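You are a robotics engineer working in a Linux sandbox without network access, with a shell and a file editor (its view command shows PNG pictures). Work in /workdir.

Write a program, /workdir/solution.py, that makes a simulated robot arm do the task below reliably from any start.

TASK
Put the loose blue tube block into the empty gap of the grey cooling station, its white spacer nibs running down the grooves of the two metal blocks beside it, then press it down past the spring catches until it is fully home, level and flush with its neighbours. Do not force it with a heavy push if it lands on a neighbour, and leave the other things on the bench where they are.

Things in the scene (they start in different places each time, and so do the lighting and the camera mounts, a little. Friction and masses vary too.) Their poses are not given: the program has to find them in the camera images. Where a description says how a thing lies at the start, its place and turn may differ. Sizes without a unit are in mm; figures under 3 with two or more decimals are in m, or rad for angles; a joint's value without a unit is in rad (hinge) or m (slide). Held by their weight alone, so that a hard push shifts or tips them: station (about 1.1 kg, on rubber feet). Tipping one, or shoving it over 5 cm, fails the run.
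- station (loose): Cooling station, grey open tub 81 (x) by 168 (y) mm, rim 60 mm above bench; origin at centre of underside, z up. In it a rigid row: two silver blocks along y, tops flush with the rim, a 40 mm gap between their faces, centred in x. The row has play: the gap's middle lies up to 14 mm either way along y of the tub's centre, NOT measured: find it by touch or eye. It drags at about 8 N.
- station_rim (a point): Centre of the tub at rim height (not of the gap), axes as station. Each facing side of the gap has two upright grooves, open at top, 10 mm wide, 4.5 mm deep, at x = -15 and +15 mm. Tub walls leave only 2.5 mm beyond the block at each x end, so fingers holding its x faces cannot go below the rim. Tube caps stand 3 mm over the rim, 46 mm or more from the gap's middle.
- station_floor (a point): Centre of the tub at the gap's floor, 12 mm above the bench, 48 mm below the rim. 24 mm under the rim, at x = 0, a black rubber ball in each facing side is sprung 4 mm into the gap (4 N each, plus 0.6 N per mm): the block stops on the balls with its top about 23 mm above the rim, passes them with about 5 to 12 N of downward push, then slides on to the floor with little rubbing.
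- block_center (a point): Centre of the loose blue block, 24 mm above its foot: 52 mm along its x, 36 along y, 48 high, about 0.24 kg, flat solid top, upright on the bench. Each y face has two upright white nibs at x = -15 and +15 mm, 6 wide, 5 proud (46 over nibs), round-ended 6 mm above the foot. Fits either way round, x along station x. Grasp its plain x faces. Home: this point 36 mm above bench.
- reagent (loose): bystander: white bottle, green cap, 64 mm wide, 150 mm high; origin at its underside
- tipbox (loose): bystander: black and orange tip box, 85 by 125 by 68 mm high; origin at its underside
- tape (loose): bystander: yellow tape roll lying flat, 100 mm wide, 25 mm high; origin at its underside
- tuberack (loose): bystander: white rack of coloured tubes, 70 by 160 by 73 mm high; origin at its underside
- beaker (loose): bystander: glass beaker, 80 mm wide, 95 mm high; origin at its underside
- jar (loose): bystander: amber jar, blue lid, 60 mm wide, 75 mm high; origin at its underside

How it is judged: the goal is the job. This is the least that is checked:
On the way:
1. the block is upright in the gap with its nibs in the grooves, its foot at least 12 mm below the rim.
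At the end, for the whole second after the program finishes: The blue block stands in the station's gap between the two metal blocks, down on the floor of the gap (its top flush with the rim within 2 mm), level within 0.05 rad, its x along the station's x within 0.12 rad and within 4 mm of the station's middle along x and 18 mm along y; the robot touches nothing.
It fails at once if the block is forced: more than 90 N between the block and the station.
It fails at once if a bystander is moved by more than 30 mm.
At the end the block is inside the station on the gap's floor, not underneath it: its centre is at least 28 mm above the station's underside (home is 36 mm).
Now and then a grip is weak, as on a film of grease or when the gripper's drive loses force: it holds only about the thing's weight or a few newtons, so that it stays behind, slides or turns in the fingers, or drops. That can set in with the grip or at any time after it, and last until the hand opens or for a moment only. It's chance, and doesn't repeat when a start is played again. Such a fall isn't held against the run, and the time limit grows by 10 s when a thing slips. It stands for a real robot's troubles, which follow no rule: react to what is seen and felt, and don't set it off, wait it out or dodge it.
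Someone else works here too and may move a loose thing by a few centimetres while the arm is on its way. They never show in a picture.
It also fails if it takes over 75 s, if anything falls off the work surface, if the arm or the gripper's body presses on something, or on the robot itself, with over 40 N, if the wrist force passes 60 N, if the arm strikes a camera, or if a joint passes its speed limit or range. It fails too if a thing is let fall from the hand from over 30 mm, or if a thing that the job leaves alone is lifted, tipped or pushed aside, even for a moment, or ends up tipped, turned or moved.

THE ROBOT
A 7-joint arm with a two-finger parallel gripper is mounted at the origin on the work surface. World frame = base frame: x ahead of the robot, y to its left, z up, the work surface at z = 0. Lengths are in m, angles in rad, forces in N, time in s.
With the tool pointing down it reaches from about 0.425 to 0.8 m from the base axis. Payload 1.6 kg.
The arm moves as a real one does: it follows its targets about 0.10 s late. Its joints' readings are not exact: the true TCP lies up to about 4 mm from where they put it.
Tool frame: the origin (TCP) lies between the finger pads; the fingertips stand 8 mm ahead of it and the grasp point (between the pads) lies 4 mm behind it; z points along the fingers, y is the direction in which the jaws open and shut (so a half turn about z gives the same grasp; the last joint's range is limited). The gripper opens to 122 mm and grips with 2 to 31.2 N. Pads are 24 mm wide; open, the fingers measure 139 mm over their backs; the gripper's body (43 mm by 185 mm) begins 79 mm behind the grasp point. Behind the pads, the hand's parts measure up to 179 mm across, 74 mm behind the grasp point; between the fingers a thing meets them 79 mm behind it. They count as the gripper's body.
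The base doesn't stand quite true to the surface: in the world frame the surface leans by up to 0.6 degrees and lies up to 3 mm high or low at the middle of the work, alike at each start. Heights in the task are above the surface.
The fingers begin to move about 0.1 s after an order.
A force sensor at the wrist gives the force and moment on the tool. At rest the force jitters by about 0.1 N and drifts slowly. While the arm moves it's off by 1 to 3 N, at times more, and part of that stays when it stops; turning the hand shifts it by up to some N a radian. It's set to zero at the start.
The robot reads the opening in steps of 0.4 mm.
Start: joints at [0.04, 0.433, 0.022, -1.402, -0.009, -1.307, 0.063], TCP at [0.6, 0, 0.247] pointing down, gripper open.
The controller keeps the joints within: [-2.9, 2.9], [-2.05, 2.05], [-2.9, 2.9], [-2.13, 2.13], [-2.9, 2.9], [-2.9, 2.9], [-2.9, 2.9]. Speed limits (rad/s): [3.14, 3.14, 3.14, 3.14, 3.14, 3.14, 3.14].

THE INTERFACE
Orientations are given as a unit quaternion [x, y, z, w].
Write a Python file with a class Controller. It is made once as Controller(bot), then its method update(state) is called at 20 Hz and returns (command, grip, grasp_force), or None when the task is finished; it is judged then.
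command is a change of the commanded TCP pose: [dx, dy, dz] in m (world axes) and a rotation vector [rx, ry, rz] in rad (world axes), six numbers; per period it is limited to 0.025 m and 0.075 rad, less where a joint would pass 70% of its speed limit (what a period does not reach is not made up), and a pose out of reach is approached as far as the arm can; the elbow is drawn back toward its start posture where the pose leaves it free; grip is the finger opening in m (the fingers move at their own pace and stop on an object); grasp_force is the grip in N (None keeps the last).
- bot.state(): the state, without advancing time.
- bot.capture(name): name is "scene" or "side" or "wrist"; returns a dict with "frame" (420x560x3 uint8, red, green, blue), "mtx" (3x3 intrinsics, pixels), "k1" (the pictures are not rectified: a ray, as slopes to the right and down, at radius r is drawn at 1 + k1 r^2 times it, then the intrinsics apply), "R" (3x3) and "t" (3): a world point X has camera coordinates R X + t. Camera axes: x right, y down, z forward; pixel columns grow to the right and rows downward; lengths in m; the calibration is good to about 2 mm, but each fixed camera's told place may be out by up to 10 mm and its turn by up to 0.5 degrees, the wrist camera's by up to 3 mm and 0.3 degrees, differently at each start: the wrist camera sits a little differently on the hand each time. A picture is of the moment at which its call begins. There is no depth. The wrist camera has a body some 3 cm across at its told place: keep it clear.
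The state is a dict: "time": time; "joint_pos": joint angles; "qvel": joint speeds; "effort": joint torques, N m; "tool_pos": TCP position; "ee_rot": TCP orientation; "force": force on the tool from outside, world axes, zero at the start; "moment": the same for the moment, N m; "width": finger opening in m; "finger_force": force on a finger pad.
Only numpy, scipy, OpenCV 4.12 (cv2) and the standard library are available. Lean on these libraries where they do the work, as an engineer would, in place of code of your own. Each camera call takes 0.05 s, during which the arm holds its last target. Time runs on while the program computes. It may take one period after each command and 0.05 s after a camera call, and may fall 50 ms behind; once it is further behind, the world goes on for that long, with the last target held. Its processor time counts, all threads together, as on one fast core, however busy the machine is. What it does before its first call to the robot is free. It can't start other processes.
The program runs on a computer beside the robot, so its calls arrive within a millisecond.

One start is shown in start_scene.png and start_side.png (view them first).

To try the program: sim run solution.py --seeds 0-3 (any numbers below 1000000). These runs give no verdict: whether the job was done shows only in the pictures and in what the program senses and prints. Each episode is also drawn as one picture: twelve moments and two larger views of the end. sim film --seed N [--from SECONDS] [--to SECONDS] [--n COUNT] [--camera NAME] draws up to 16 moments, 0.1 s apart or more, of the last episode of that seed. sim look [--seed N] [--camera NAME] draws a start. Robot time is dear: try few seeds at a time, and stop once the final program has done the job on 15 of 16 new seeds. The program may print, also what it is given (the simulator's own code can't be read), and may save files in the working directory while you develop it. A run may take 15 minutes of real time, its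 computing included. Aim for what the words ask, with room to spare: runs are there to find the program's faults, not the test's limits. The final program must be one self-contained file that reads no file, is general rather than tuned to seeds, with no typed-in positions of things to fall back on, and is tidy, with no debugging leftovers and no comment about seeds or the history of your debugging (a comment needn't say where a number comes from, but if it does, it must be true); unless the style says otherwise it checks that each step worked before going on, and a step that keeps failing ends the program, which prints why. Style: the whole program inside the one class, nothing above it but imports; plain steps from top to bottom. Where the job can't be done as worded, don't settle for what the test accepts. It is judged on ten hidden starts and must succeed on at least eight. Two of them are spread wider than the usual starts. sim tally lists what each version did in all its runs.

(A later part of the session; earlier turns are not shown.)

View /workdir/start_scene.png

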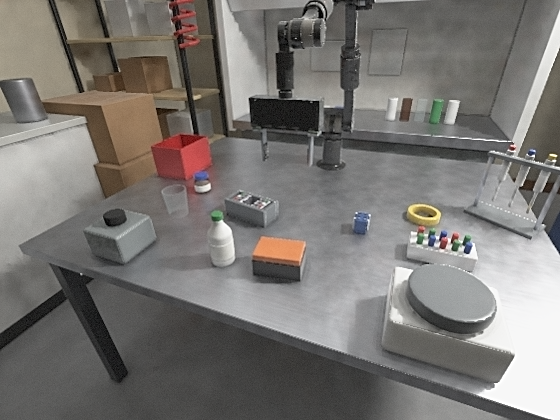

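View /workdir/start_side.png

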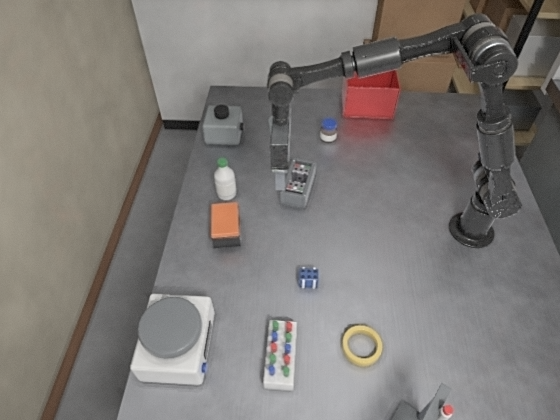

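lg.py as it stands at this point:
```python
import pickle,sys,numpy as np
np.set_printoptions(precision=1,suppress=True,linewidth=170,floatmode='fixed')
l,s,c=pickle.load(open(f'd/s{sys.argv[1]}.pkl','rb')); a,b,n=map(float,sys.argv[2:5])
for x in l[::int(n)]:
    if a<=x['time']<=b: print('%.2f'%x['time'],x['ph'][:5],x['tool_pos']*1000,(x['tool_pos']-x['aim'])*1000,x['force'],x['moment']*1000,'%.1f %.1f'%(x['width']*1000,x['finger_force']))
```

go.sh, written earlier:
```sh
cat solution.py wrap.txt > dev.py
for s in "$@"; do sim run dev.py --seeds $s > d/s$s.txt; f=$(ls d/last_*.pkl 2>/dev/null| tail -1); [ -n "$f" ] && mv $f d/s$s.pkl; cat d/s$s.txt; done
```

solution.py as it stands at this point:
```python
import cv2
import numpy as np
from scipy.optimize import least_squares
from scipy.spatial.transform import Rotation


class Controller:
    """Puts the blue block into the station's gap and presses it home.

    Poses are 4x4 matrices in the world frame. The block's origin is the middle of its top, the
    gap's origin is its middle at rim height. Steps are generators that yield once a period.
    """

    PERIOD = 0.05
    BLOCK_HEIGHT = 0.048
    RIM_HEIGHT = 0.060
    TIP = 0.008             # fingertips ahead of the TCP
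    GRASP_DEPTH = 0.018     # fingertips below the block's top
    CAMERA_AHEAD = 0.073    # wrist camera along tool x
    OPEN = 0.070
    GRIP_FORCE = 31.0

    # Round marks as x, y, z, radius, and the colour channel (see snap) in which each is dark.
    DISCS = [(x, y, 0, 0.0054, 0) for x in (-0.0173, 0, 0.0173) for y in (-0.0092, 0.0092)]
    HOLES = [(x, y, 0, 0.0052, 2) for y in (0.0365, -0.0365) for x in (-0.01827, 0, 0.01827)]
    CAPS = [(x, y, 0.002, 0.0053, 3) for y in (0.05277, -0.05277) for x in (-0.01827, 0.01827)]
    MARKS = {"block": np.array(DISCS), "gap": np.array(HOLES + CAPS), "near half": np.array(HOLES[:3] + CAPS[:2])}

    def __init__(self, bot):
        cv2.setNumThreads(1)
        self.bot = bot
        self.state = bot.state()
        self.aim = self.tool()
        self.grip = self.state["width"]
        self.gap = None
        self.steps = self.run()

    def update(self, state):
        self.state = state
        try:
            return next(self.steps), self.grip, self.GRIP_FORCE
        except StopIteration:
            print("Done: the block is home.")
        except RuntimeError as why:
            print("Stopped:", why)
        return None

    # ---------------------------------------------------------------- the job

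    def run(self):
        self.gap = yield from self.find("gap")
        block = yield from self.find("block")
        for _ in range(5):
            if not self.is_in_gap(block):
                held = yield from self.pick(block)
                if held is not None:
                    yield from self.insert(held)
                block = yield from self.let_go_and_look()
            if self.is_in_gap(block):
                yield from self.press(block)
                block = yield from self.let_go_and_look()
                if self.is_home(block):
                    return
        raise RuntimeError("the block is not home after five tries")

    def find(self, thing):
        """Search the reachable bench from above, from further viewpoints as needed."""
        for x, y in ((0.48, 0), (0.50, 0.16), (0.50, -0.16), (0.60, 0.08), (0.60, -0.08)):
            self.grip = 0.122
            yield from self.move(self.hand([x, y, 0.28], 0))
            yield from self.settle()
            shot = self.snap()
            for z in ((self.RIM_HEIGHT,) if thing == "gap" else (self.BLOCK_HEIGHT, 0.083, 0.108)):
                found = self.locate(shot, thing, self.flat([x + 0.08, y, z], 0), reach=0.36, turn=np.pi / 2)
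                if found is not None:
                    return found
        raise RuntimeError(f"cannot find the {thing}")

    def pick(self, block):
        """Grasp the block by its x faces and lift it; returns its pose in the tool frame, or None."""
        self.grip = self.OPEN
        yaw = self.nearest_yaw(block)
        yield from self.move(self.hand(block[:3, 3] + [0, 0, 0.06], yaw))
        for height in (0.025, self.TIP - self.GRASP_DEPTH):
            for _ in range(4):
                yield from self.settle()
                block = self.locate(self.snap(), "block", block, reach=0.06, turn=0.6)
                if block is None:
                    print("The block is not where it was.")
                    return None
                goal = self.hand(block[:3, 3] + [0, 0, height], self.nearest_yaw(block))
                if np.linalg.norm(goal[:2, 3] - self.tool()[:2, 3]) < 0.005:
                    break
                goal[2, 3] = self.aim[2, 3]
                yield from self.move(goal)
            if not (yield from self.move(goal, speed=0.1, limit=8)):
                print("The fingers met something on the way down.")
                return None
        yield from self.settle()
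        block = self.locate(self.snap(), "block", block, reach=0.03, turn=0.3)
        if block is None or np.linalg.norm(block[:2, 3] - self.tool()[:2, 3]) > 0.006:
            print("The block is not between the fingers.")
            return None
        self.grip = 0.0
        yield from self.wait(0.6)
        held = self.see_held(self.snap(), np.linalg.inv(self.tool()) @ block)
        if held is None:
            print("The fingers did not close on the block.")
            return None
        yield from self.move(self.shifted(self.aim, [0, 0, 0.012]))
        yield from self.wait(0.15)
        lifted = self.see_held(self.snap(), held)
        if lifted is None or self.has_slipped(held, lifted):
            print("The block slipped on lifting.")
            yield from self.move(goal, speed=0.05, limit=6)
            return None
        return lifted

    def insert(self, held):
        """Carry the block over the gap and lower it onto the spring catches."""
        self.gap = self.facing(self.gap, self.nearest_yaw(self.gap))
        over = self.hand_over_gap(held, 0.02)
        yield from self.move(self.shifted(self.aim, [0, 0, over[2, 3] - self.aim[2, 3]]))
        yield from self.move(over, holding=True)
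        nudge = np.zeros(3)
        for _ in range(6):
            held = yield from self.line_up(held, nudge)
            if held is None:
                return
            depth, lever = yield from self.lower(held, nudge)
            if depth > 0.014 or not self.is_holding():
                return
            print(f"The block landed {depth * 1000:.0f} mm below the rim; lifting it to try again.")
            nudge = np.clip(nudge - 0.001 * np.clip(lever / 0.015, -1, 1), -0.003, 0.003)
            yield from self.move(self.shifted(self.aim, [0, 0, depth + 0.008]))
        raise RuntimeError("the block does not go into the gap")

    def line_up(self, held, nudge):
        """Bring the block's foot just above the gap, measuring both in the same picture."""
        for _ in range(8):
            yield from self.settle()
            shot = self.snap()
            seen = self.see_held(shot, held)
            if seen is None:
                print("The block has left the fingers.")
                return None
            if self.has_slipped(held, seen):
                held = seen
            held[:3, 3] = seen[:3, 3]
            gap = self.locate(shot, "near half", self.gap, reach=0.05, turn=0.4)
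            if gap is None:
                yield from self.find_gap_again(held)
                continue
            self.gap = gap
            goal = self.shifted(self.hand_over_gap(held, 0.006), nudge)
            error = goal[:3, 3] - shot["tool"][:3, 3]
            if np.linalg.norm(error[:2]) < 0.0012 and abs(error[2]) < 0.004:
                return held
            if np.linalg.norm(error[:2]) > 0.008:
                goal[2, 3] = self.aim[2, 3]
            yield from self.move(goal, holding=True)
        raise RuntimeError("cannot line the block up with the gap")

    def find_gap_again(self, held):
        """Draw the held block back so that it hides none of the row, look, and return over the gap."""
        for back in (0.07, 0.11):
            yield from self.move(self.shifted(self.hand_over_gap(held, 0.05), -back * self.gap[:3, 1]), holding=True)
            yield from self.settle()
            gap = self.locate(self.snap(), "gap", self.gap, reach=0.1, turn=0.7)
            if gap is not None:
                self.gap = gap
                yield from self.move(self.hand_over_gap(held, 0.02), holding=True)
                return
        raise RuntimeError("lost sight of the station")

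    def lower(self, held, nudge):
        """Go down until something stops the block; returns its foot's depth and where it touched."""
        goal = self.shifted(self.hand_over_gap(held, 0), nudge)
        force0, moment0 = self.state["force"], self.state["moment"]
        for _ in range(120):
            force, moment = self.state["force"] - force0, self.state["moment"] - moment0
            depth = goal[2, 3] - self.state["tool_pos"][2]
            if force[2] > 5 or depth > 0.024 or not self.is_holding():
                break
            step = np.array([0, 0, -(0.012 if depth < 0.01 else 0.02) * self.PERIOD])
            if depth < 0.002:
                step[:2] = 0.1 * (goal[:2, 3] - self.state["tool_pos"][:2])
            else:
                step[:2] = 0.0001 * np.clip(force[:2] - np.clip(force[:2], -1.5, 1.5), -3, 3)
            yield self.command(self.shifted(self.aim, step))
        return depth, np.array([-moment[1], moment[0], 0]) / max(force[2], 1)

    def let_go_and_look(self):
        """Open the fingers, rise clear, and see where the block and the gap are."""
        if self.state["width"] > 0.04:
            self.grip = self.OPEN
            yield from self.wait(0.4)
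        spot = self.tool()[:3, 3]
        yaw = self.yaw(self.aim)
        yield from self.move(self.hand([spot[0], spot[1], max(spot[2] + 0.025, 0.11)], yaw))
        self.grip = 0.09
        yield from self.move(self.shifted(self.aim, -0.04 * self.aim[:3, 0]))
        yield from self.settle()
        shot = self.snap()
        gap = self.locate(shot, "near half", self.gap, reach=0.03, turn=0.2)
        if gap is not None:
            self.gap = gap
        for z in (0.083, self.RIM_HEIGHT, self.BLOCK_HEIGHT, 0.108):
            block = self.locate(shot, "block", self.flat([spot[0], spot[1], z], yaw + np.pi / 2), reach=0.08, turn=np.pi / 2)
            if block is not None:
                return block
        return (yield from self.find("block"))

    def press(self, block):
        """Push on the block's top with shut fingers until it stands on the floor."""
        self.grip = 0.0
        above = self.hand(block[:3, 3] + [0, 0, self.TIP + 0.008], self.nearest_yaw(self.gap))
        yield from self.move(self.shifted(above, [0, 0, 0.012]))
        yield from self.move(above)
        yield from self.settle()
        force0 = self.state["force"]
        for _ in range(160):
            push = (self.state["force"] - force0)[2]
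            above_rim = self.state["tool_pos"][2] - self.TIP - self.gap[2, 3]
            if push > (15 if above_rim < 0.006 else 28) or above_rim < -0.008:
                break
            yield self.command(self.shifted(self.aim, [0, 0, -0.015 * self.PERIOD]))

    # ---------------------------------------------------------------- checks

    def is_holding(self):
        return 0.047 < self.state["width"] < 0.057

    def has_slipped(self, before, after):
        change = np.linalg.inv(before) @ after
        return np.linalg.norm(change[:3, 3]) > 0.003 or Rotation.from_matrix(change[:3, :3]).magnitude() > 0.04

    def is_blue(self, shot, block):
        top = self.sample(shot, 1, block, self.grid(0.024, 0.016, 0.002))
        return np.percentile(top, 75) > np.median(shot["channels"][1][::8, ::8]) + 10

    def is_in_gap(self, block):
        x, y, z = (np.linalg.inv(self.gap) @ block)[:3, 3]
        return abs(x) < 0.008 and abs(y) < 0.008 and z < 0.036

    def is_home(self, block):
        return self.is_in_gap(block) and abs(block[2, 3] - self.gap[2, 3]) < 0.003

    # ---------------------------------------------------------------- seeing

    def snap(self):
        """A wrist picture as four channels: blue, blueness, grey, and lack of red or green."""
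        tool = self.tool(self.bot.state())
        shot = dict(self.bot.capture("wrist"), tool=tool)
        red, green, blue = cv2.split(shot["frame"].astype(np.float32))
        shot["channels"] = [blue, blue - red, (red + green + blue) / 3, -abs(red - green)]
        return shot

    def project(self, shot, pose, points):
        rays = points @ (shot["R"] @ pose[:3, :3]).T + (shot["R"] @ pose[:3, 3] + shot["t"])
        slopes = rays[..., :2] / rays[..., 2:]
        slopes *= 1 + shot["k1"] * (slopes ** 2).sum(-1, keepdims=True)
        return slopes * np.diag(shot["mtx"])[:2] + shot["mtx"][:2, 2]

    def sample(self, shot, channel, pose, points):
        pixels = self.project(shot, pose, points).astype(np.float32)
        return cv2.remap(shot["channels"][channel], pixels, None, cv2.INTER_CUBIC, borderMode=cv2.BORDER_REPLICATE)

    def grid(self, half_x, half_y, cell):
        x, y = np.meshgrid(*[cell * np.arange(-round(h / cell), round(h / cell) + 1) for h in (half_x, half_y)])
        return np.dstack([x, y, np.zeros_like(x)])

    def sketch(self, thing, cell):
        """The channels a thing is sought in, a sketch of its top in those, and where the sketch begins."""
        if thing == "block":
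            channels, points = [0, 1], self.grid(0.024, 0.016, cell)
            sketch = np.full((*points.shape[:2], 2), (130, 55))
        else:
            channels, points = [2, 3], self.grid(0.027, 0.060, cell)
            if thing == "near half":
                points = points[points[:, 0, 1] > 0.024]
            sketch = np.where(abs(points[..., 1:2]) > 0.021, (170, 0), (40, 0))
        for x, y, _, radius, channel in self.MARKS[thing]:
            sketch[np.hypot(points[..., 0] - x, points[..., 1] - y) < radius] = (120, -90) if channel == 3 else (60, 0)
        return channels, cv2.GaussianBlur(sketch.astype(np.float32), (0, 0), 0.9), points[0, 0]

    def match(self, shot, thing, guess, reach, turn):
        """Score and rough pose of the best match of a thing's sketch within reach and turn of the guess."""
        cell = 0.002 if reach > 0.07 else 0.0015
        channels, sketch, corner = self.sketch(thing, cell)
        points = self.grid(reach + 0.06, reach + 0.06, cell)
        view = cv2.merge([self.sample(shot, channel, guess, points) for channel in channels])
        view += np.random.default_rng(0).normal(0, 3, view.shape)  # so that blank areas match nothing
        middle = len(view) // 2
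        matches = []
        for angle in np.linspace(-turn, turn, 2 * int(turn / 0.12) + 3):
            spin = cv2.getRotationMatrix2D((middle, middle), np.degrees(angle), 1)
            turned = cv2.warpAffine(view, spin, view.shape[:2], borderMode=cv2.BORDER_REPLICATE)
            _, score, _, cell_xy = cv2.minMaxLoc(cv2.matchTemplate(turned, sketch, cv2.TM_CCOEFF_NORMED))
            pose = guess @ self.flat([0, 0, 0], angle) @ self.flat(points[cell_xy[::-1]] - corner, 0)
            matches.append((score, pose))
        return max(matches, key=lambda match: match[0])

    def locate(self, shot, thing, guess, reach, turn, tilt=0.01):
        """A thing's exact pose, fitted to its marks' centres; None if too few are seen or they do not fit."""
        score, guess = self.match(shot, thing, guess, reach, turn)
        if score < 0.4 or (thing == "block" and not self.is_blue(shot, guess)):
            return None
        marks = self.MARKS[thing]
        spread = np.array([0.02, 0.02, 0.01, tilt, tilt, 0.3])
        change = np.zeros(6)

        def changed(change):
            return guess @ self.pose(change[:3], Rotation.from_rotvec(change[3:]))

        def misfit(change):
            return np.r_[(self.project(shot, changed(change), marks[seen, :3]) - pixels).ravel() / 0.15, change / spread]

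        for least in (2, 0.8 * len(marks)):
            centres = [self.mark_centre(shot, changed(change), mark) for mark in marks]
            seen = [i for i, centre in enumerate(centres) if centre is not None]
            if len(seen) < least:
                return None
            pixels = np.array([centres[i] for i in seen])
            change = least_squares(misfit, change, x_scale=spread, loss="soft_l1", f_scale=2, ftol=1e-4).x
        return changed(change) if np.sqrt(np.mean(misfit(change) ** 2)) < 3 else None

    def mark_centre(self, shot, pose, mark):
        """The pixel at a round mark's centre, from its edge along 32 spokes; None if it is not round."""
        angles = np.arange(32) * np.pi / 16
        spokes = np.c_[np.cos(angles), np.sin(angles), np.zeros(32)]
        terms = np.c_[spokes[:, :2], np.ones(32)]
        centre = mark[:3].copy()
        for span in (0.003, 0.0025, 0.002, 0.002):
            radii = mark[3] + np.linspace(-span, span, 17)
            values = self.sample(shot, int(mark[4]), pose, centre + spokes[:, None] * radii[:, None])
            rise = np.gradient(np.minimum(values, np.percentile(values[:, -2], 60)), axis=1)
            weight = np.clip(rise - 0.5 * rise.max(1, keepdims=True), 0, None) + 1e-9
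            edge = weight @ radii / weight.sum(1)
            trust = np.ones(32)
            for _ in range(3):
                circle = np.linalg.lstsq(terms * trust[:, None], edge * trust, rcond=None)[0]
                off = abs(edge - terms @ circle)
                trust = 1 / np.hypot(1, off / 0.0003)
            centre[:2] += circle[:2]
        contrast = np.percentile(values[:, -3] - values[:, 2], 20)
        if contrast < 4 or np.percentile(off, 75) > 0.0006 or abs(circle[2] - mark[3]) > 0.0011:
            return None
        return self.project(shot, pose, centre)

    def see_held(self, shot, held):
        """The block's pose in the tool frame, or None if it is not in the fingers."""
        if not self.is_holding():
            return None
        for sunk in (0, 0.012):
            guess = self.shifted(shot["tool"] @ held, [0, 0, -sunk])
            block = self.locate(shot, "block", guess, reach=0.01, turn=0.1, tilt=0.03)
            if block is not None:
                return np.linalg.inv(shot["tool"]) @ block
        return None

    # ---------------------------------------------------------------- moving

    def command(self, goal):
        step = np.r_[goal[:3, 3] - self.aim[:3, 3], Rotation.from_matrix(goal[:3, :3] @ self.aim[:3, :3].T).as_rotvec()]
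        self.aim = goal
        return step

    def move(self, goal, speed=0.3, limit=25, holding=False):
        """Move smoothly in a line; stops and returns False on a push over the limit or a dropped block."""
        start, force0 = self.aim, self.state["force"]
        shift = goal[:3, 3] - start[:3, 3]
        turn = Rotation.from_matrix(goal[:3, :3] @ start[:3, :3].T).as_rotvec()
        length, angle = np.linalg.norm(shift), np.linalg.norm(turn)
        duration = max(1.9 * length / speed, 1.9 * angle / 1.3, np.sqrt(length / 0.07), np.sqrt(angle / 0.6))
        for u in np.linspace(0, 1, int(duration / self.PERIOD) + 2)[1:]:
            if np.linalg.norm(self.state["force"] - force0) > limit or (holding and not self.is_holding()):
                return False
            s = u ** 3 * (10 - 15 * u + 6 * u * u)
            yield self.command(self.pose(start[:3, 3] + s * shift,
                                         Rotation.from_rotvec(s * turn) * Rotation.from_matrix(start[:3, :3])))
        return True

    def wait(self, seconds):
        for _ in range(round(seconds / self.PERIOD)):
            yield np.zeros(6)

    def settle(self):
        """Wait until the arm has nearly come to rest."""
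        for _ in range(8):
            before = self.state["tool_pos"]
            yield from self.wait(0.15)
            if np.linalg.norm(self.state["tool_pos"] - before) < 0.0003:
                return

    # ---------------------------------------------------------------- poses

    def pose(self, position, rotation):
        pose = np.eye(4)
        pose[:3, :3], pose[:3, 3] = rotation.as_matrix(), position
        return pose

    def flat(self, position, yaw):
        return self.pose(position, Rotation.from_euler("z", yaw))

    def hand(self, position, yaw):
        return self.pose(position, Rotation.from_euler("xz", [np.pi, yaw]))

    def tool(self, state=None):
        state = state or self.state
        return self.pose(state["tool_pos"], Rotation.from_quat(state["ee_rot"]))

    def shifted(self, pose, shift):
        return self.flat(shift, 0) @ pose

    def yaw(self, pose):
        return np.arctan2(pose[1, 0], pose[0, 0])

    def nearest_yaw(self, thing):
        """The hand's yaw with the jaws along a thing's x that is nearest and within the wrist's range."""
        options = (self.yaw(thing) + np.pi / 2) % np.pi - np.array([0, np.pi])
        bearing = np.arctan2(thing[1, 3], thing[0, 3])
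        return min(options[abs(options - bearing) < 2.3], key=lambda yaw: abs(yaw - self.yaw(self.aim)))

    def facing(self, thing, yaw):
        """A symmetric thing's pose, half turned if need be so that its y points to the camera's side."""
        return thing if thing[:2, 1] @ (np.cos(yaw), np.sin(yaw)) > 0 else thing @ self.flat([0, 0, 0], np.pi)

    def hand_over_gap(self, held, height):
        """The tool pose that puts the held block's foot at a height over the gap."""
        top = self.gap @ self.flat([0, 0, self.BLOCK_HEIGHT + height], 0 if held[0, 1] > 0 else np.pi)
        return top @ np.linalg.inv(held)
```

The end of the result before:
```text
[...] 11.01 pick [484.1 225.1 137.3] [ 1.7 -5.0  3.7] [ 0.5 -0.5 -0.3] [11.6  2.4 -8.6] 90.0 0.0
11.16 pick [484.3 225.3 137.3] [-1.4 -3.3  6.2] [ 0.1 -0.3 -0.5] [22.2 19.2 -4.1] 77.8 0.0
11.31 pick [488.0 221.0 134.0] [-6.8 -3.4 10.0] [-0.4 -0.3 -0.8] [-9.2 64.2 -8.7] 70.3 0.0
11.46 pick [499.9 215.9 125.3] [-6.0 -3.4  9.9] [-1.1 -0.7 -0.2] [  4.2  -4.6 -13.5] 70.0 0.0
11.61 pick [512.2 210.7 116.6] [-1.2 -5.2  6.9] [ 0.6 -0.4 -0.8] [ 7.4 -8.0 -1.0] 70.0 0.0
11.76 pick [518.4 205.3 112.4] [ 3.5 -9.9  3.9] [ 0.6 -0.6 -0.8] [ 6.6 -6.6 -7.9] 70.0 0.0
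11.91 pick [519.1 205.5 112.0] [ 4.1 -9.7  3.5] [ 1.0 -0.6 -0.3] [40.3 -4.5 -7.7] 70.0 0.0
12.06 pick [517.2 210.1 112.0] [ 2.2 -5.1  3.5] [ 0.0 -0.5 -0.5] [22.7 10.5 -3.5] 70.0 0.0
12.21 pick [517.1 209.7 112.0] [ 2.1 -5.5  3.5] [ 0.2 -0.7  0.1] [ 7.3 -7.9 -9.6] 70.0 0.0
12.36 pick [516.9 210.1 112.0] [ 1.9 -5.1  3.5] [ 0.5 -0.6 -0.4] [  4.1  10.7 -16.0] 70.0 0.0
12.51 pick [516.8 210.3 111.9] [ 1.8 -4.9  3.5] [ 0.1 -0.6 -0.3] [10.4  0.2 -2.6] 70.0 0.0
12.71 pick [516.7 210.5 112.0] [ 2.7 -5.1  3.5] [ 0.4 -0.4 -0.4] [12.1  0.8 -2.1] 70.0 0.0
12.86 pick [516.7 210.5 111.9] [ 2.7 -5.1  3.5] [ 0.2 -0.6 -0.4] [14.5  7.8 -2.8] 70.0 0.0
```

```bash
cd /workdir; python3 - <<'E'
s=open('solution.py').read()
a=s.index("            shot = self.snap()\n            for z in (("); b=s.index("    def pick(")
s=s[:a]+'''            shot = self.snap()
            if thing == "gap":
                gap = self.locate(shot, thing, self.flat([x + 0.08, y, self.RIM_HEIGHT], 0), reach=0.36, turn=np.pi / 2)
                if gap is not None:
                    return gap
            else:
                for z in (self.BLOCK_HEIGHT, 0.083, 0.108):
                    score, block = self.match(shot, thing, self.flat([x + 0.08, y, z], 0), reach=0.36, turn=np.pi / 2)
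                    if score > 0.62 and self.is_blue(shot, block):
                        return block
        raise RuntimeError(f"cannot find the {thing}")

'''+s[b:]
a=s.index('        """Wait until the arm has nearly'); b=s.index("    # ---------------------------------------------------------------- poses")
s=s[:a]+'''        """Wait until the arm has come to rest, and count further moves from where it stands."""
        yield from self.wait(0.15)
        for _ in range(8):
            before = self.state["tool_pos"]
            yield from self.wait(0.15)
            if np.linalg.norm(self.state["tool_pos"] - before) < 0.0003:
                break
        self.aim = self.tool()

'''+s[b:]
s=s.replace("np.sqrt(length / 0.07)","np.sqrt(length / 0.05)")
open('solution.py','w').write(s)
E
bash go.sh 3
```

```text
seed 3: ran (31.49 s, 1.04 s of it while the program computed)
  peaks (forces smoothed over 0.04 s; joint_speed as a share of its limit): {'wrist_N': 19.41, 'joint_speed': 0.23}; upsets: ['block was moved 25 mm at 4.6 s']
  printed:
    0.0 FIND
    1.9 #0 gap ([550.4, -140.1, 59.4], [0.0, -0.0, 3.2]) tcp [482.1  -6.1 283.3]
    1.9 FIND
    3.4 PICK
    6.5 #2 block ([514.1, 215.7, 49.7], [-0.9, -0.2, 58.9]) tcp [527.2 195.1 107.7]
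    7.9 #3 block ([514.4, 215.3, 49.7], [-0.8, -0.2, 58.6]) tcp [513.5 217.4 107.7]
    9.1 #4 block ([514.5, 215.4, 50.8], [-0.9, -1.0, 58.4]) tcp [515.1 213.7  74.8]
    10.6 #5 block ([514.6, 215.2, 51.5], [-1.0, -0.3, 58.8]) tcp [514.6 215.1  40.8]
    11.2 #6 block None tcp [514.3 215.3  40.8]
    11.2 #6 block ([514.5, 215.6, 51.2], [-0.1, 1.2, 58.9]) tcp [514.3 215.3  40.8]
    11.9 #7 block ([513.7, 216.2, 60.4], [-0.3, 1.4, 59.2]) tcp [513.5 215.9  50.1]
    11.9 INSERT
    15.8 LINE_UP
    16.9 #8 block ([550.4, -141.0, 129.1], [-1.1, -1.6, 2.6]) tcp [ 550.1 -139.8  117. ]
    16.9 #8 near half ([551.7, -137.1, 61.4], [0.0, -0.1, -176.7]) tcp [ 550.1 -139.8  117. ]
    18.9 #9 block ([551.3, -136.6, 112.2], [-1.1, -1.2, 2.8]) tcp [ 551.  -135.8  100.6]
    18.9 #9 near half ([551.6, -137.2, 61.8], [0.1, -0.3, -176.7]) tcp [ 551.  -135.8  100.6]
    18.9 LOWER
       -> (np.float64(0.02183953999690763), array([-0.0249594 ,  0.02290475,  0.        ])) [-0.3 -1.1  2.9] [ 551.5 -137.2   76.4]
    20.9 LET_GO_AND_LOOK
    23.4 #10 near half ([551.7, -137.8, 61.6], [0.1, -0.3, -176.7]) tcp [550.1 -94.3 112.5]
    23.4 #10 block ([554.0, -137.8, 85.8], [-0.0, 0.1, 2.4]) tcp [550.1 -94.3 112.5]
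    23.4 PRESS
       -> None [-5.1 -0.4 16. ] [ 553.4 -139.6   72. ]
    27.9 LET_GO_AND_LOOK
    30.1 #11 near half ([551.6, -137.8, 61.6], [0.2, -0.2, -176.7]) tcp [551.  -99.3 110.2]
    30.1 #11 block ([553.6, -138.0, 61.0], [0.1, -0.4, 3.0]) tcp [551.  -99.3 110.2]
    Done: the block is home.
seed 3 drawn, picture: /workdir/pics/film_5_3.png
1 run
```

View /workdir/pics/film_5_3.png

```bash
cd /workdir; python3 lg.py 3 18.8 22 1;python3 lg.py 3 24.5 28.5 2; cat > sh.py <<'E'
import pickle,sys,numpy as np,cv2
l,s,c=pickle.load(open(f'd/s{sys.argv[1]}.pkl','rb')); im=[s[int(i)]['frame'][...,::-1] for i in sys.argv[2:]]
while len(im)%3: im.append(im[0]*0)
cv2.imwrite('a.png',np.vstack([np.hstack(im[i:i+3]) for i in range(0,len(im),3)]))
E
python3 sh.py 3 5 6 7 9 10 11
```

View /workdir/a.png

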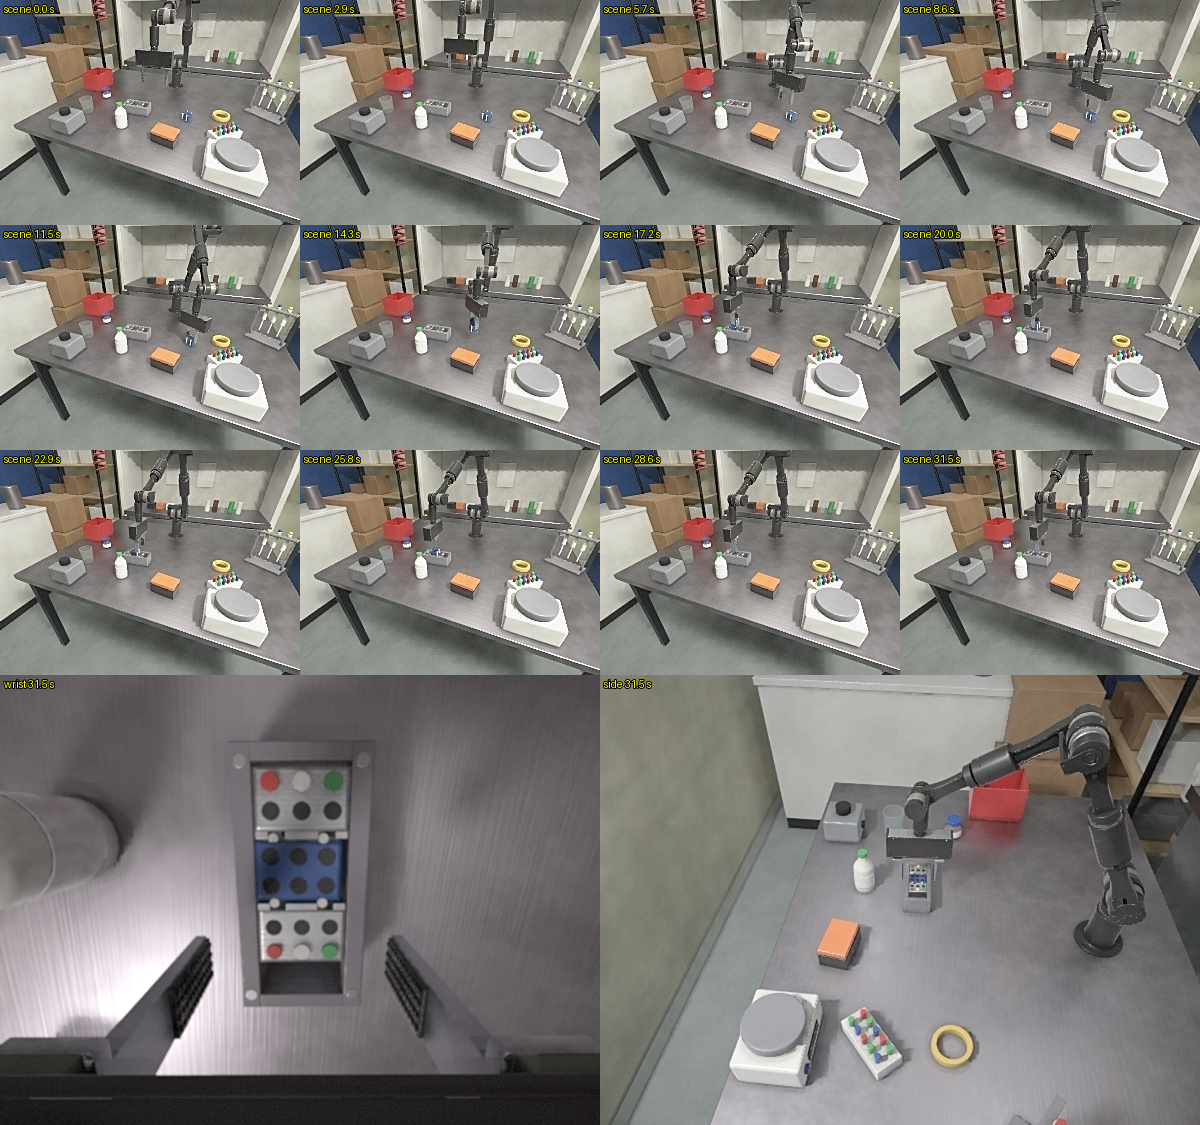

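```text
18.80 line_ [ 551.0 -135.8  100.7] [-0.5  0.0 -2.5] [ 0.1 -1.6 -2.0] [-11.8  -5.8   2.1] 51.8 31.0
18.85 line_ [ 551.0 -135.8  100.6] [-0.5  0.1 -2.6] [ 0.2 -1.8 -2.2] [-17.6  12.6   7.2] 51.8 31.0
18.95 lower [ 551.1 -135.8  101.3] [0.0 0.0 1.2] [ 0.2 -1.5 -1.8] [-14.1  17.7  -1.6] 51.8 31.0
19.00 lower [ 551.3 -135.9  101.5] [0.2 0.0 2.1] [ 0.2 -1.6 -1.9] [-10.4  19.4   3.2] 51.8 31.0
19.05 lower [ 551.4 -135.9  101.4] [0.4 0.0 2.6] [ 0.1 -1.6 -2.0] [-16.3  13.0  -4.1] 51.8 31.0
19.10 lower [ 551.4 -135.9  101.1] [0.3 0.1 2.9] [ 0.0 -1.7 -2.2] [ 2.8 18.9 -3.2] 51.8 31.0
19.15 lower [ 551.4 -135.9  100.8] [0.3 0.1 3.2] [ 0.2 -1.6 -2.3] [-7.3 20.1  2.2] 51.8 31.0
19.20 lower [ 551.5 -136.0  100.5] [0.4 0.0 3.5] [ 0.3 -1.8 -2.2] [-13.5   7.3  -8.3] 51.8 31.0
19.25 lower [ 551.6 -136.1  100.2] [0.5 0.0 3.8] [ 0.1 -1.9 -1.7] [-11.4  18.2   0.5] 51.8 31.0
19.30 lower [ 551.6 -136.1  100.0] [ 0.5 -0.0  4.1] [ 0.1 -1.6 -1.9] [-16.4  26.4  -2.7] 51.8 31.0
19.35 lower [ 551.7 -136.1   99.7] [ 0.6 -0.0  4.4] [-0.2 -1.9 -1.8] [-16.8  16.7   5.3] 51.8 31.0
19.40 lower [ 551.7 -136.2   99.4] [ 0.7 -0.0  4.7] [ 0.2 -2.1 -2.0] [-13.6  21.9  -6.5] 51.8 31.0
19.45 lower [ 551.8 -136.2   99.1] [ 0.7 -0.1  5.0] [-0.2 -1.8 -1.9] [-14.4  19.3   2.5] 51.8 31.0
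19.50 lower [ 551.8 -136.2   98.8] [ 0.8 -0.1  5.3] [ 0.1 -2.0 -2.1] [-7.6 27.5  3.4] 51.8 31.0
19.55 lower [ 551.9 -136.2   98.5] [ 0.9 -0.1  5.6] [ 0.5 -1.7 -2.0] [-12.4  22.8   4.6] 51.8 31.0
19.60 lower [ 551.9 -136.3   98.2] [ 1.0 -0.1  5.9] [ 0.1 -1.8 -1.9] [-16.7  16.6   3.3] 51.8 31.0
19.65 lower [ 551.9 -136.3   97.9] [ 1.0 -0.1  6.2] [ 0.3 -1.7 -1.7] [-6.4 11.3  3.8] 51.8 31.0
19.70 lower [ 551.9 -136.3   97.6] [ 1.1 -0.1  6.5] [ 0.5 -1.6 -1.9] [-19.4  20.2   6.5] 51.8 31.0
19.75 lower [ 552.0 -136.3   97.3] [ 1.1 -0.1  6.8] [ 0.1 -1.7 -1.6] [-9.2 26.0  3.2] 51.8 31.0
19.80 lower [ 552.0 -136.3   96.7] [ 1.2 -0.2  6.9] [ 0.7 -2.2 -1.5] [-11.9  10.1  -6.4] 51.8 31.0
19.85 lower [ 551.9 -136.3   95.7] [ 1.2 -0.2  6.5] [ 0.7 -2.0 -2.1] [-13.7  13.2   3.3] 51.8 31.0
19.90 lower [ 551.6 -136.2   94.6] [ 0.9 -0.1  5.9] [-0.0 -1.3 -1.6] [-6.4 24.5  0.8] 51.8 31.0
19.95 lower [ 551.5 -136.2   93.5] [ 0.8 -0.1  5.5] [-0.6 -1.7 -1.9] [-10.1  19.2  -1.7] 51.8 31.0
20.00 lower [ 551.5 -136.2   92.5] [ 0.7 -0.1  5.0] [-0.2 -1.2 -1.6] [-4.5 27.8 -1.8] 51.8 31.0
20.05 lower [ 551.4 -136.2   91.5] [ 0.7 -0.1  4.7] [-0.3 -1.4 -1.9] [-4.4 23.8 -5.3] 51.8 31.0
20.10 lower [ 551.3 -136.2   90.6] [ 0.6 -0.1  4.4] [ 0.0 -2.0 -2.5] [-3.9 21.6 -1.3] 51.8 31.0
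20.15 lower [ 551.3 -136.2   89.8] [ 0.6 -0.1  4.1] [-0.4 -2.0 -2.3] [-10.5   7.0  -0.8] 51.8 31.0
20.20 lower [ 551.3 -136.2   89.0] [ 0.5 -0.1  3.9] [-0.0 -1.7 -2.3] [-16.5  20.0  -7.4] 51.8 31.0
20.25 lower [ 551.2 -136.2   88.3] [ 0.5 -0.0  3.8] [-0.0 -2.0 -2.1] [-22.5  18.7  -0.4] 51.8 31.0
20.30 lower [ 551.2 -136.2   87.6] [ 0.5 -0.0  3.7] [-0.3 -1.3 -2.4] [-10.0  18.0   2.7] 51.8 31.0
20.35 lower [ 551.2 -136.2   86.9] [ 0.5 -0.1  4.1] [-0.5 -1.4 -2.2] [-2.1 30.5  1.7] 51.8 31.0
20.40 lower [ 551.3 -136.2   86.1] [ 0.5 -0.1  4.3] [-0.4 -1.7 -2.2] [-9.8 30.1 12.1] 51.8 31.0
20.45 lower [ 551.3 -136.2   85.2] [ 0.6 -0.1  4.4] [-0.2 -2.0 -2.0] [-7.1 18.4 -1.9] 51.8 31.0
20.50 lower [ 551.2 -136.2   84.2] [ 0.5 -0.0  4.3] [-0.2 -1.7 -1.6] [-13.3  17.0   4.2] 51.8 31.0
20.55 lower [ 551.2 -136.2   83.2] [ 0.5 -0.0  4.3] [ 0.3 -1.9 -1.7] [-4.1  7.5  4.7] 51.8 31.0
20.60 lower [ 551.2 -136.2   82.2] [ 0.5 -0.0  4.3] [ 0.1 -1.6 -1.8] [-18.8   9.2   1.1] 51.8 31.0
20.65 lower [ 551.2 -136.2   81.2] [ 0.5 -0.0  4.3] [ 0.1 -1.8 -2.1] [-4.5 26.3  1.1] 51.8 31.0
20.70 lower [ 551.2 -136.2   80.2] [ 0.5 -0.0  4.3] [-0.7 -2.2 -2.1] [-0.3 22.4  5.4] 51.8 31.0
20.75 lower [ 551.2 -136.2   79.2] [ 0.5 -0.0  4.3] [-0.4 -2.1 -1.7] [-16.5  17.4  -5.7] 51.8 31.0
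20.80 lower [ 551.2 -136.2   78.2] [ 0.5 -0.0  4.3] [ 0.1 -1.9 -1.9] [-14.9  19.4  -0.2] 51.8 31.0
20.85 lower [ 551.3 -136.6   77.5] [ 0.6 -0.4  4.7] [-0.0 -2.2 -0.7] [-69.0  42.1   5.2] 51.8 31.0
20.90 lower [ 551.5 -137.1   76.7] [ 0.8 -0.9  4.9] [ 0.0 -2.0  0.4] [-83.4  34.3  -4.6] 51.8 31.0
20.95 lower [ 551.5 -137.2   76.4] [ 0.8 -1.0  5.6] [-0.3 -1.1  2.9] [100.5 141.3   2.5] 51.8 31.0
21.00 let_g [ 551.6 -137.2   76.1] [ 0.9 -1.0  5.3] [-1.3 -0.9  5.3] [ 62.6 318.3   8.0] 51.8 31.0
21.05 let_g [ 551.6 -137.2   76.0] [ 0.9 -1.0  5.1] [-1.7 -1.3  6.2] [ 32.2 404.1 -16.0] 51.8 31.0
21.10 let_g [ 553.3 -137.2   74.7] [ 2.5 -1.0  3.8] [-0.2 -1.7  0.2] [-23.0   8.3  -3.8] 56.0 0.0
21.15 let_g [ 553.2 -136.6   73.5] [ 2.5 -0.4  2.7] [ 0.1 -1.3 -0.3] [ 6.0 -1.3 10.3] 63.9 0.0
21.20 let_g [ 551.3 -135.9   73.5] [0.6 0.2 2.7] [ 0.8 -1.4 -0.0] [-15.2  30.9   1.4] 67.8 0.0
21.25 let_g [ 551.0 -135.6   73.2] [0.3 0.6 2.3] [-0.4 -1.4 -0.1] [ 0.5 51.9  7.4] 69.3 0.0
21.30 let_g [ 551.3 -135.6   73.2] [0.6 0.5 2.4] [ 0.0 -1.8 -0.3] [-17.2  -3.5 -14.3] 69.6 0.0
21.35 let_g [ 551.2 -135.8   73.3] [0.5 0.4 2.5] [-0.0 -1.6 -0.2] [-13.4  14.9   2.0] 70.0 0.0
21.40 let_g [ 551.1 -135.9   73.1] [0.4 0.3 2.2] [-0.1 -1.7 -0.0] [-17.8   9.3   9.1] 70.0 0.0
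21.45 let_g [ 551.2 -136.0   73.2] [0.4 0.2 1.9] [-0.1 -1.5 -0.0] [-18.3  26.9   1.0] 70.0 0.0
21.50 let_g [ 551.3 -136.1   73.3] [0.5 0.1 1.0] [ 0.3 -1.6  0.1] [-7.4 -2.0  1.2] 70.0 0.0
21.55 let_g [ 550.7 -136.0   73.1] [-0.1  0.1 -0.7] [-0.5 -1.3 -0.3] [-15.6   6.4   7.0] 70.0 0.0
21.60 let_g [ 549.8 -135.9   73.2] [-1.0  0.2 -2.9] [-0.3 -1.6  0.3] [-18.8  -0.7   0.3] 70.0 0.0
21.65 let_g [ 548.6 -135.7   73.2] [-2.2  0.3 -5.9] [ 0.2 -1.6 -0.2] [-10.7  -2.4   2.9] 70.0 0.0
21.70 let_g [ 546.9 -135.6   73.4] [-4.0  0.5 -9.1] [-0.1 -1.2  0.2] [ 1.4 45.6  9.6] 70.0 0.0
21.75 let_g [ 546.4 -135.8   75.4] [ -4.6   0.2 -11.0] [-0.8 -1.3 -0.7] [-10.6  35.5  -1.6] 70.0 0.0
21.80 let_g [ 547.2 -136.3   79.5] [ -3.7  -0.3 -10.9] [ 0.1 -2.7 -0.7] [-8.9  2.5  2.8] 70.0 0.0
21.85 let_g [ 548.4 -136.8   84.5] [-2.7 -0.8 -9.9] [ 1.3 -1.7  0.2] [-6.0 -7.2  2.9] 70.0 0.0
21.90 let_g [ 549.2 -137.3   89.7] [-1.9 -1.3 -8.7] [ 0.5 -1.0 -0.8] [-15.5   5.5  -3.4] 70.0 0.0
21.95 let_g [ 549.8 -137.3   94.6] [-1.3 -1.5 -7.2] [-0.5 -1.8  0.2] [-25.1   7.1   3.3] 70.0 0.0
22.00 let_g [ 550.4 -137.2   99.2] [-0.8 -1.3 -5.5] [ 0.3 -1.0 -1.2] [-14.7   1.6   1.5] 70.0 0.0
24.51 press [ 552.3 -144.2  114.1] [-1.7 -6.4  0.3] [-0.6 -2.8  0.6] [-86.7  13.0  -7.6] 0.4 0.0
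24.61 press [ 553.0 -142.2  113.8] [-1.0 -4.3  0.7] [ 0.5 -1.2  0.4] [ 12.0 -10.9   1.5] 0.4 0.0
24.71 press [ 553.9 -139.2  113.0] [-0.0 -1.4  3.0] [ 0.5 -2.7  0.3] [-1.3 18.3 -1.9] 0.4 0.0
24.81 press [ 556.5 -137.5  110.8] [2.5 0.3 5.3] [ 0.2 -1.3 -0.2] [18.1 -6.2  3.6] 0.4 0.0
24.91 press [ 557.6 -139.4  107.1] [ 3.6 -1.6  4.7] [ 0.4 -1.7 -0.1] [-8.3 -4.2  0.2] 0.4 0.0
25.01 press [ 556.7 -139.9  103.6] [ 2.7 -2.1  1.8] [ 0.1 -1.0  0.1] [-9.7  8.1 -9.9] 0.4 0.0
25.11 press [ 555.3 -139.5  102.4] [ 1.3 -1.7  0.6] [ 0.3 -1.2 -0.2] [-3.0  5.4  2.0] 0.4 0.0
25.21 press [ 554.8 -139.5  102.1] [ 0.8 -1.7  0.4] [-0.0 -1.7  0.0] [0.5 7.0 3.7] 0.4 0.0
25.31 press [ 554.6 -139.0  101.9] [ 0.6 -1.2  0.1] [ 0.1 -1.7  0.0] [ 0.2 -8.9 -3.0] 0.4 0.0
25.41 press [ 554.5 -138.7  101.7] [ 0.5 -0.9 -0.0] [ 0.1 -1.4 -0.2] [-8.9 -1.8  5.1] 0.4 0.0
25.51 press [ 554.4 -138.6  101.6] [ 0.4 -0.8 -0.1] [ 0.1 -1.7 -0.0] [-11.0  -7.7   1.6] 0.4 0.0
25.61 press [ 554.4 -138.4  101.6] [ 0.4 -0.6 -0.2] [ 0.1 -1.6 -0.2] [-6.6  2.2 10.5] 0.4 0.0
25.71 press [ 554.1 -138.5  101.4] [-0.2 -0.0  1.4] [ 0.1 -1.9 -0.2] [-13.9   2.3  -3.0] 0.4 0.0
25.81 press [ 553.8 -138.7  100.5] [-0.6 -0.3  1.9] [ 0.5 -1.3  0.1] [-3.4 -9.9  4.8] 0.4 0.0
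25.91 press [ 553.7 -139.1   98.9] [-0.6 -0.6  1.8] [ 0.3 -1.9  0.2] [-14.6  -2.6  -2.2] 0.4 0.0
26.01 press [ 553.7 -139.3   97.3] [-0.6 -0.8  1.7] [ 0.2 -1.2 -0.9] [-2.9  7.0 -4.6] 0.4 0.0
26.11 press [ 552.9 -139.3   96.5] [-1.5 -0.9  2.4] [-0.6 -0.8  2.3] [33.1 54.3  7.9] 0.4 1.4
26.21 press [ 553.9 -139.4   96.3] [-0.4 -0.9  3.7] [-0.5 -1.1  6.6] [ 85.7 244.5  -0.6] 0.4 3.5
26.31 press [ 554.3 -139.3   96.0] [-0.1 -0.9  4.9] [-1.2 -1.3  9.7] [113.4 396.3  -2.3] 0.4 5.0
26.41 press [ 554.5 -139.5   95.5] [ 0.1 -1.0  5.9] [-1.7 -1.1 11.7] [109.3 522.0   7.6] 0.4 6.0
26.51 press [ 554.4 -139.8   93.8] [ 0.1 -1.4  5.7] [-2.2 -1.4  9.4] [ 72.7 421.8  -3.4] 0.4 4.7
26.61 press [ 554.0 -139.6   90.8] [-0.4 -1.1  4.2] [-0.6 -2.1  4.3] [ 21.4 194.0   6.4] 0.4 2.1
26.71 press [ 553.7 -139.2   88.2] [-0.6 -0.8  3.1] [-0.5 -1.5  4.8] [ -6.0 194.0   6.7] 0.4 2.4
26.81 press [ 553.7 -139.4   86.3] [-0.7 -1.0  2.7] [-0.3 -1.7  5.0] [ 29.8 238.4   4.8] 0.4 2.6
26.91 press [ 553.6 -139.4   84.3] [-0.8 -1.0  2.2] [-0.7 -1.4  4.7] [ 19.1 238.4  12.3] 0.4 2.5
27.01 press [ 553.5 -139.5   82.4] [-0.8 -1.0  1.8] [-0.8 -1.6  4.7] [ 25.9 246.5  17.4] 0.4 2.5
27.11 press [ 553.5 -139.5   80.7] [-0.9 -1.1  1.7] [-0.9 -1.8  4.3] [ 33.8 258.0  14.6] 0.4 2.4
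27.21 press [ 553.5 -139.6   79.2] [-0.9 -1.2  1.6] [-1.4 -1.6  4.1] [ 19.7 274.0  32.4] 0.4 2.3
27.31 press [ 553.5 -139.6   77.6] [-0.9 -1.1  1.5] [-1.7 -1.4  4.6] [ 13.3 306.6  32.9] 0.4 2.5
27.41 press [ 553.5 -139.6   76.0] [-0.9 -1.2  1.5] [-1.2 -1.2  4.4] [ 12.6 308.7  36.6] 0.4 2.5
27.51 press [ 553.5 -139.6   74.6] [-0.9 -1.2  1.5] [-1.6 -1.4  4.3] [  5.9 326.5  28.9] 0.4 2.4
27.61 press [ 553.5 -139.6   73.0] [-0.9 -1.2  1.4] [-0.7 -1.6  4.2] [ 19.6 348.1  32.5] 0.4 2.3
27.71 press [ 553.4 -139.6   72.1] [-1.0 -1.2  2.0] [-2.4 -1.4  7.9] [121.3 458.3  16.6] 0.4 4.2
27.81 press [ 553.4 -139.6   72.0] [-1.0 -1.2  3.4] [-3.9 -0.9 11.9] [221.1 750.0  18.6] 0.4 6.1
27.91 press [ 553.4 -139.6   72.0] [-0.9 -1.2  4.9] [-5.1 -0.4 16.0] [ 286.6 1009.8   25.8] 0.4 8.1
28.01 let_g [ 553.4 -139.6   71.9] [-0.9 -1.2  4.4] [-5.8 -0.1 18.0] [ 370.2 1170.0   12.3] 0.4 9.1
28.11 let_g [ 553.4 -139.6   71.9] [-0.9 -1.1  2.0] [-5.9 -0.1 18.2] [ 355.9 1166.9   16.4] 0.4 9.2
28.21 let_g [ 553.4 -139.6   71.9] [-0.8 -1.0 -3.1] [-3.8 -0.8 16.2] [238.7 758.9  22.3] 0.4 8.3
28.31 let_g [ 553.3 -139.6   72.1] [ -0.7  -0.7 -10.2] [ 0.1 -2.1  4.9] [-90.5  -0.3  11.7] 0.4 2.6
28.41 let_g [ 549.9 -138.7   73.7] [ -4.0   0.4 -17.0] [ 0.4 -1.7 -1.1] [-15.7   5.1   1.8] 0.4 0.0
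```

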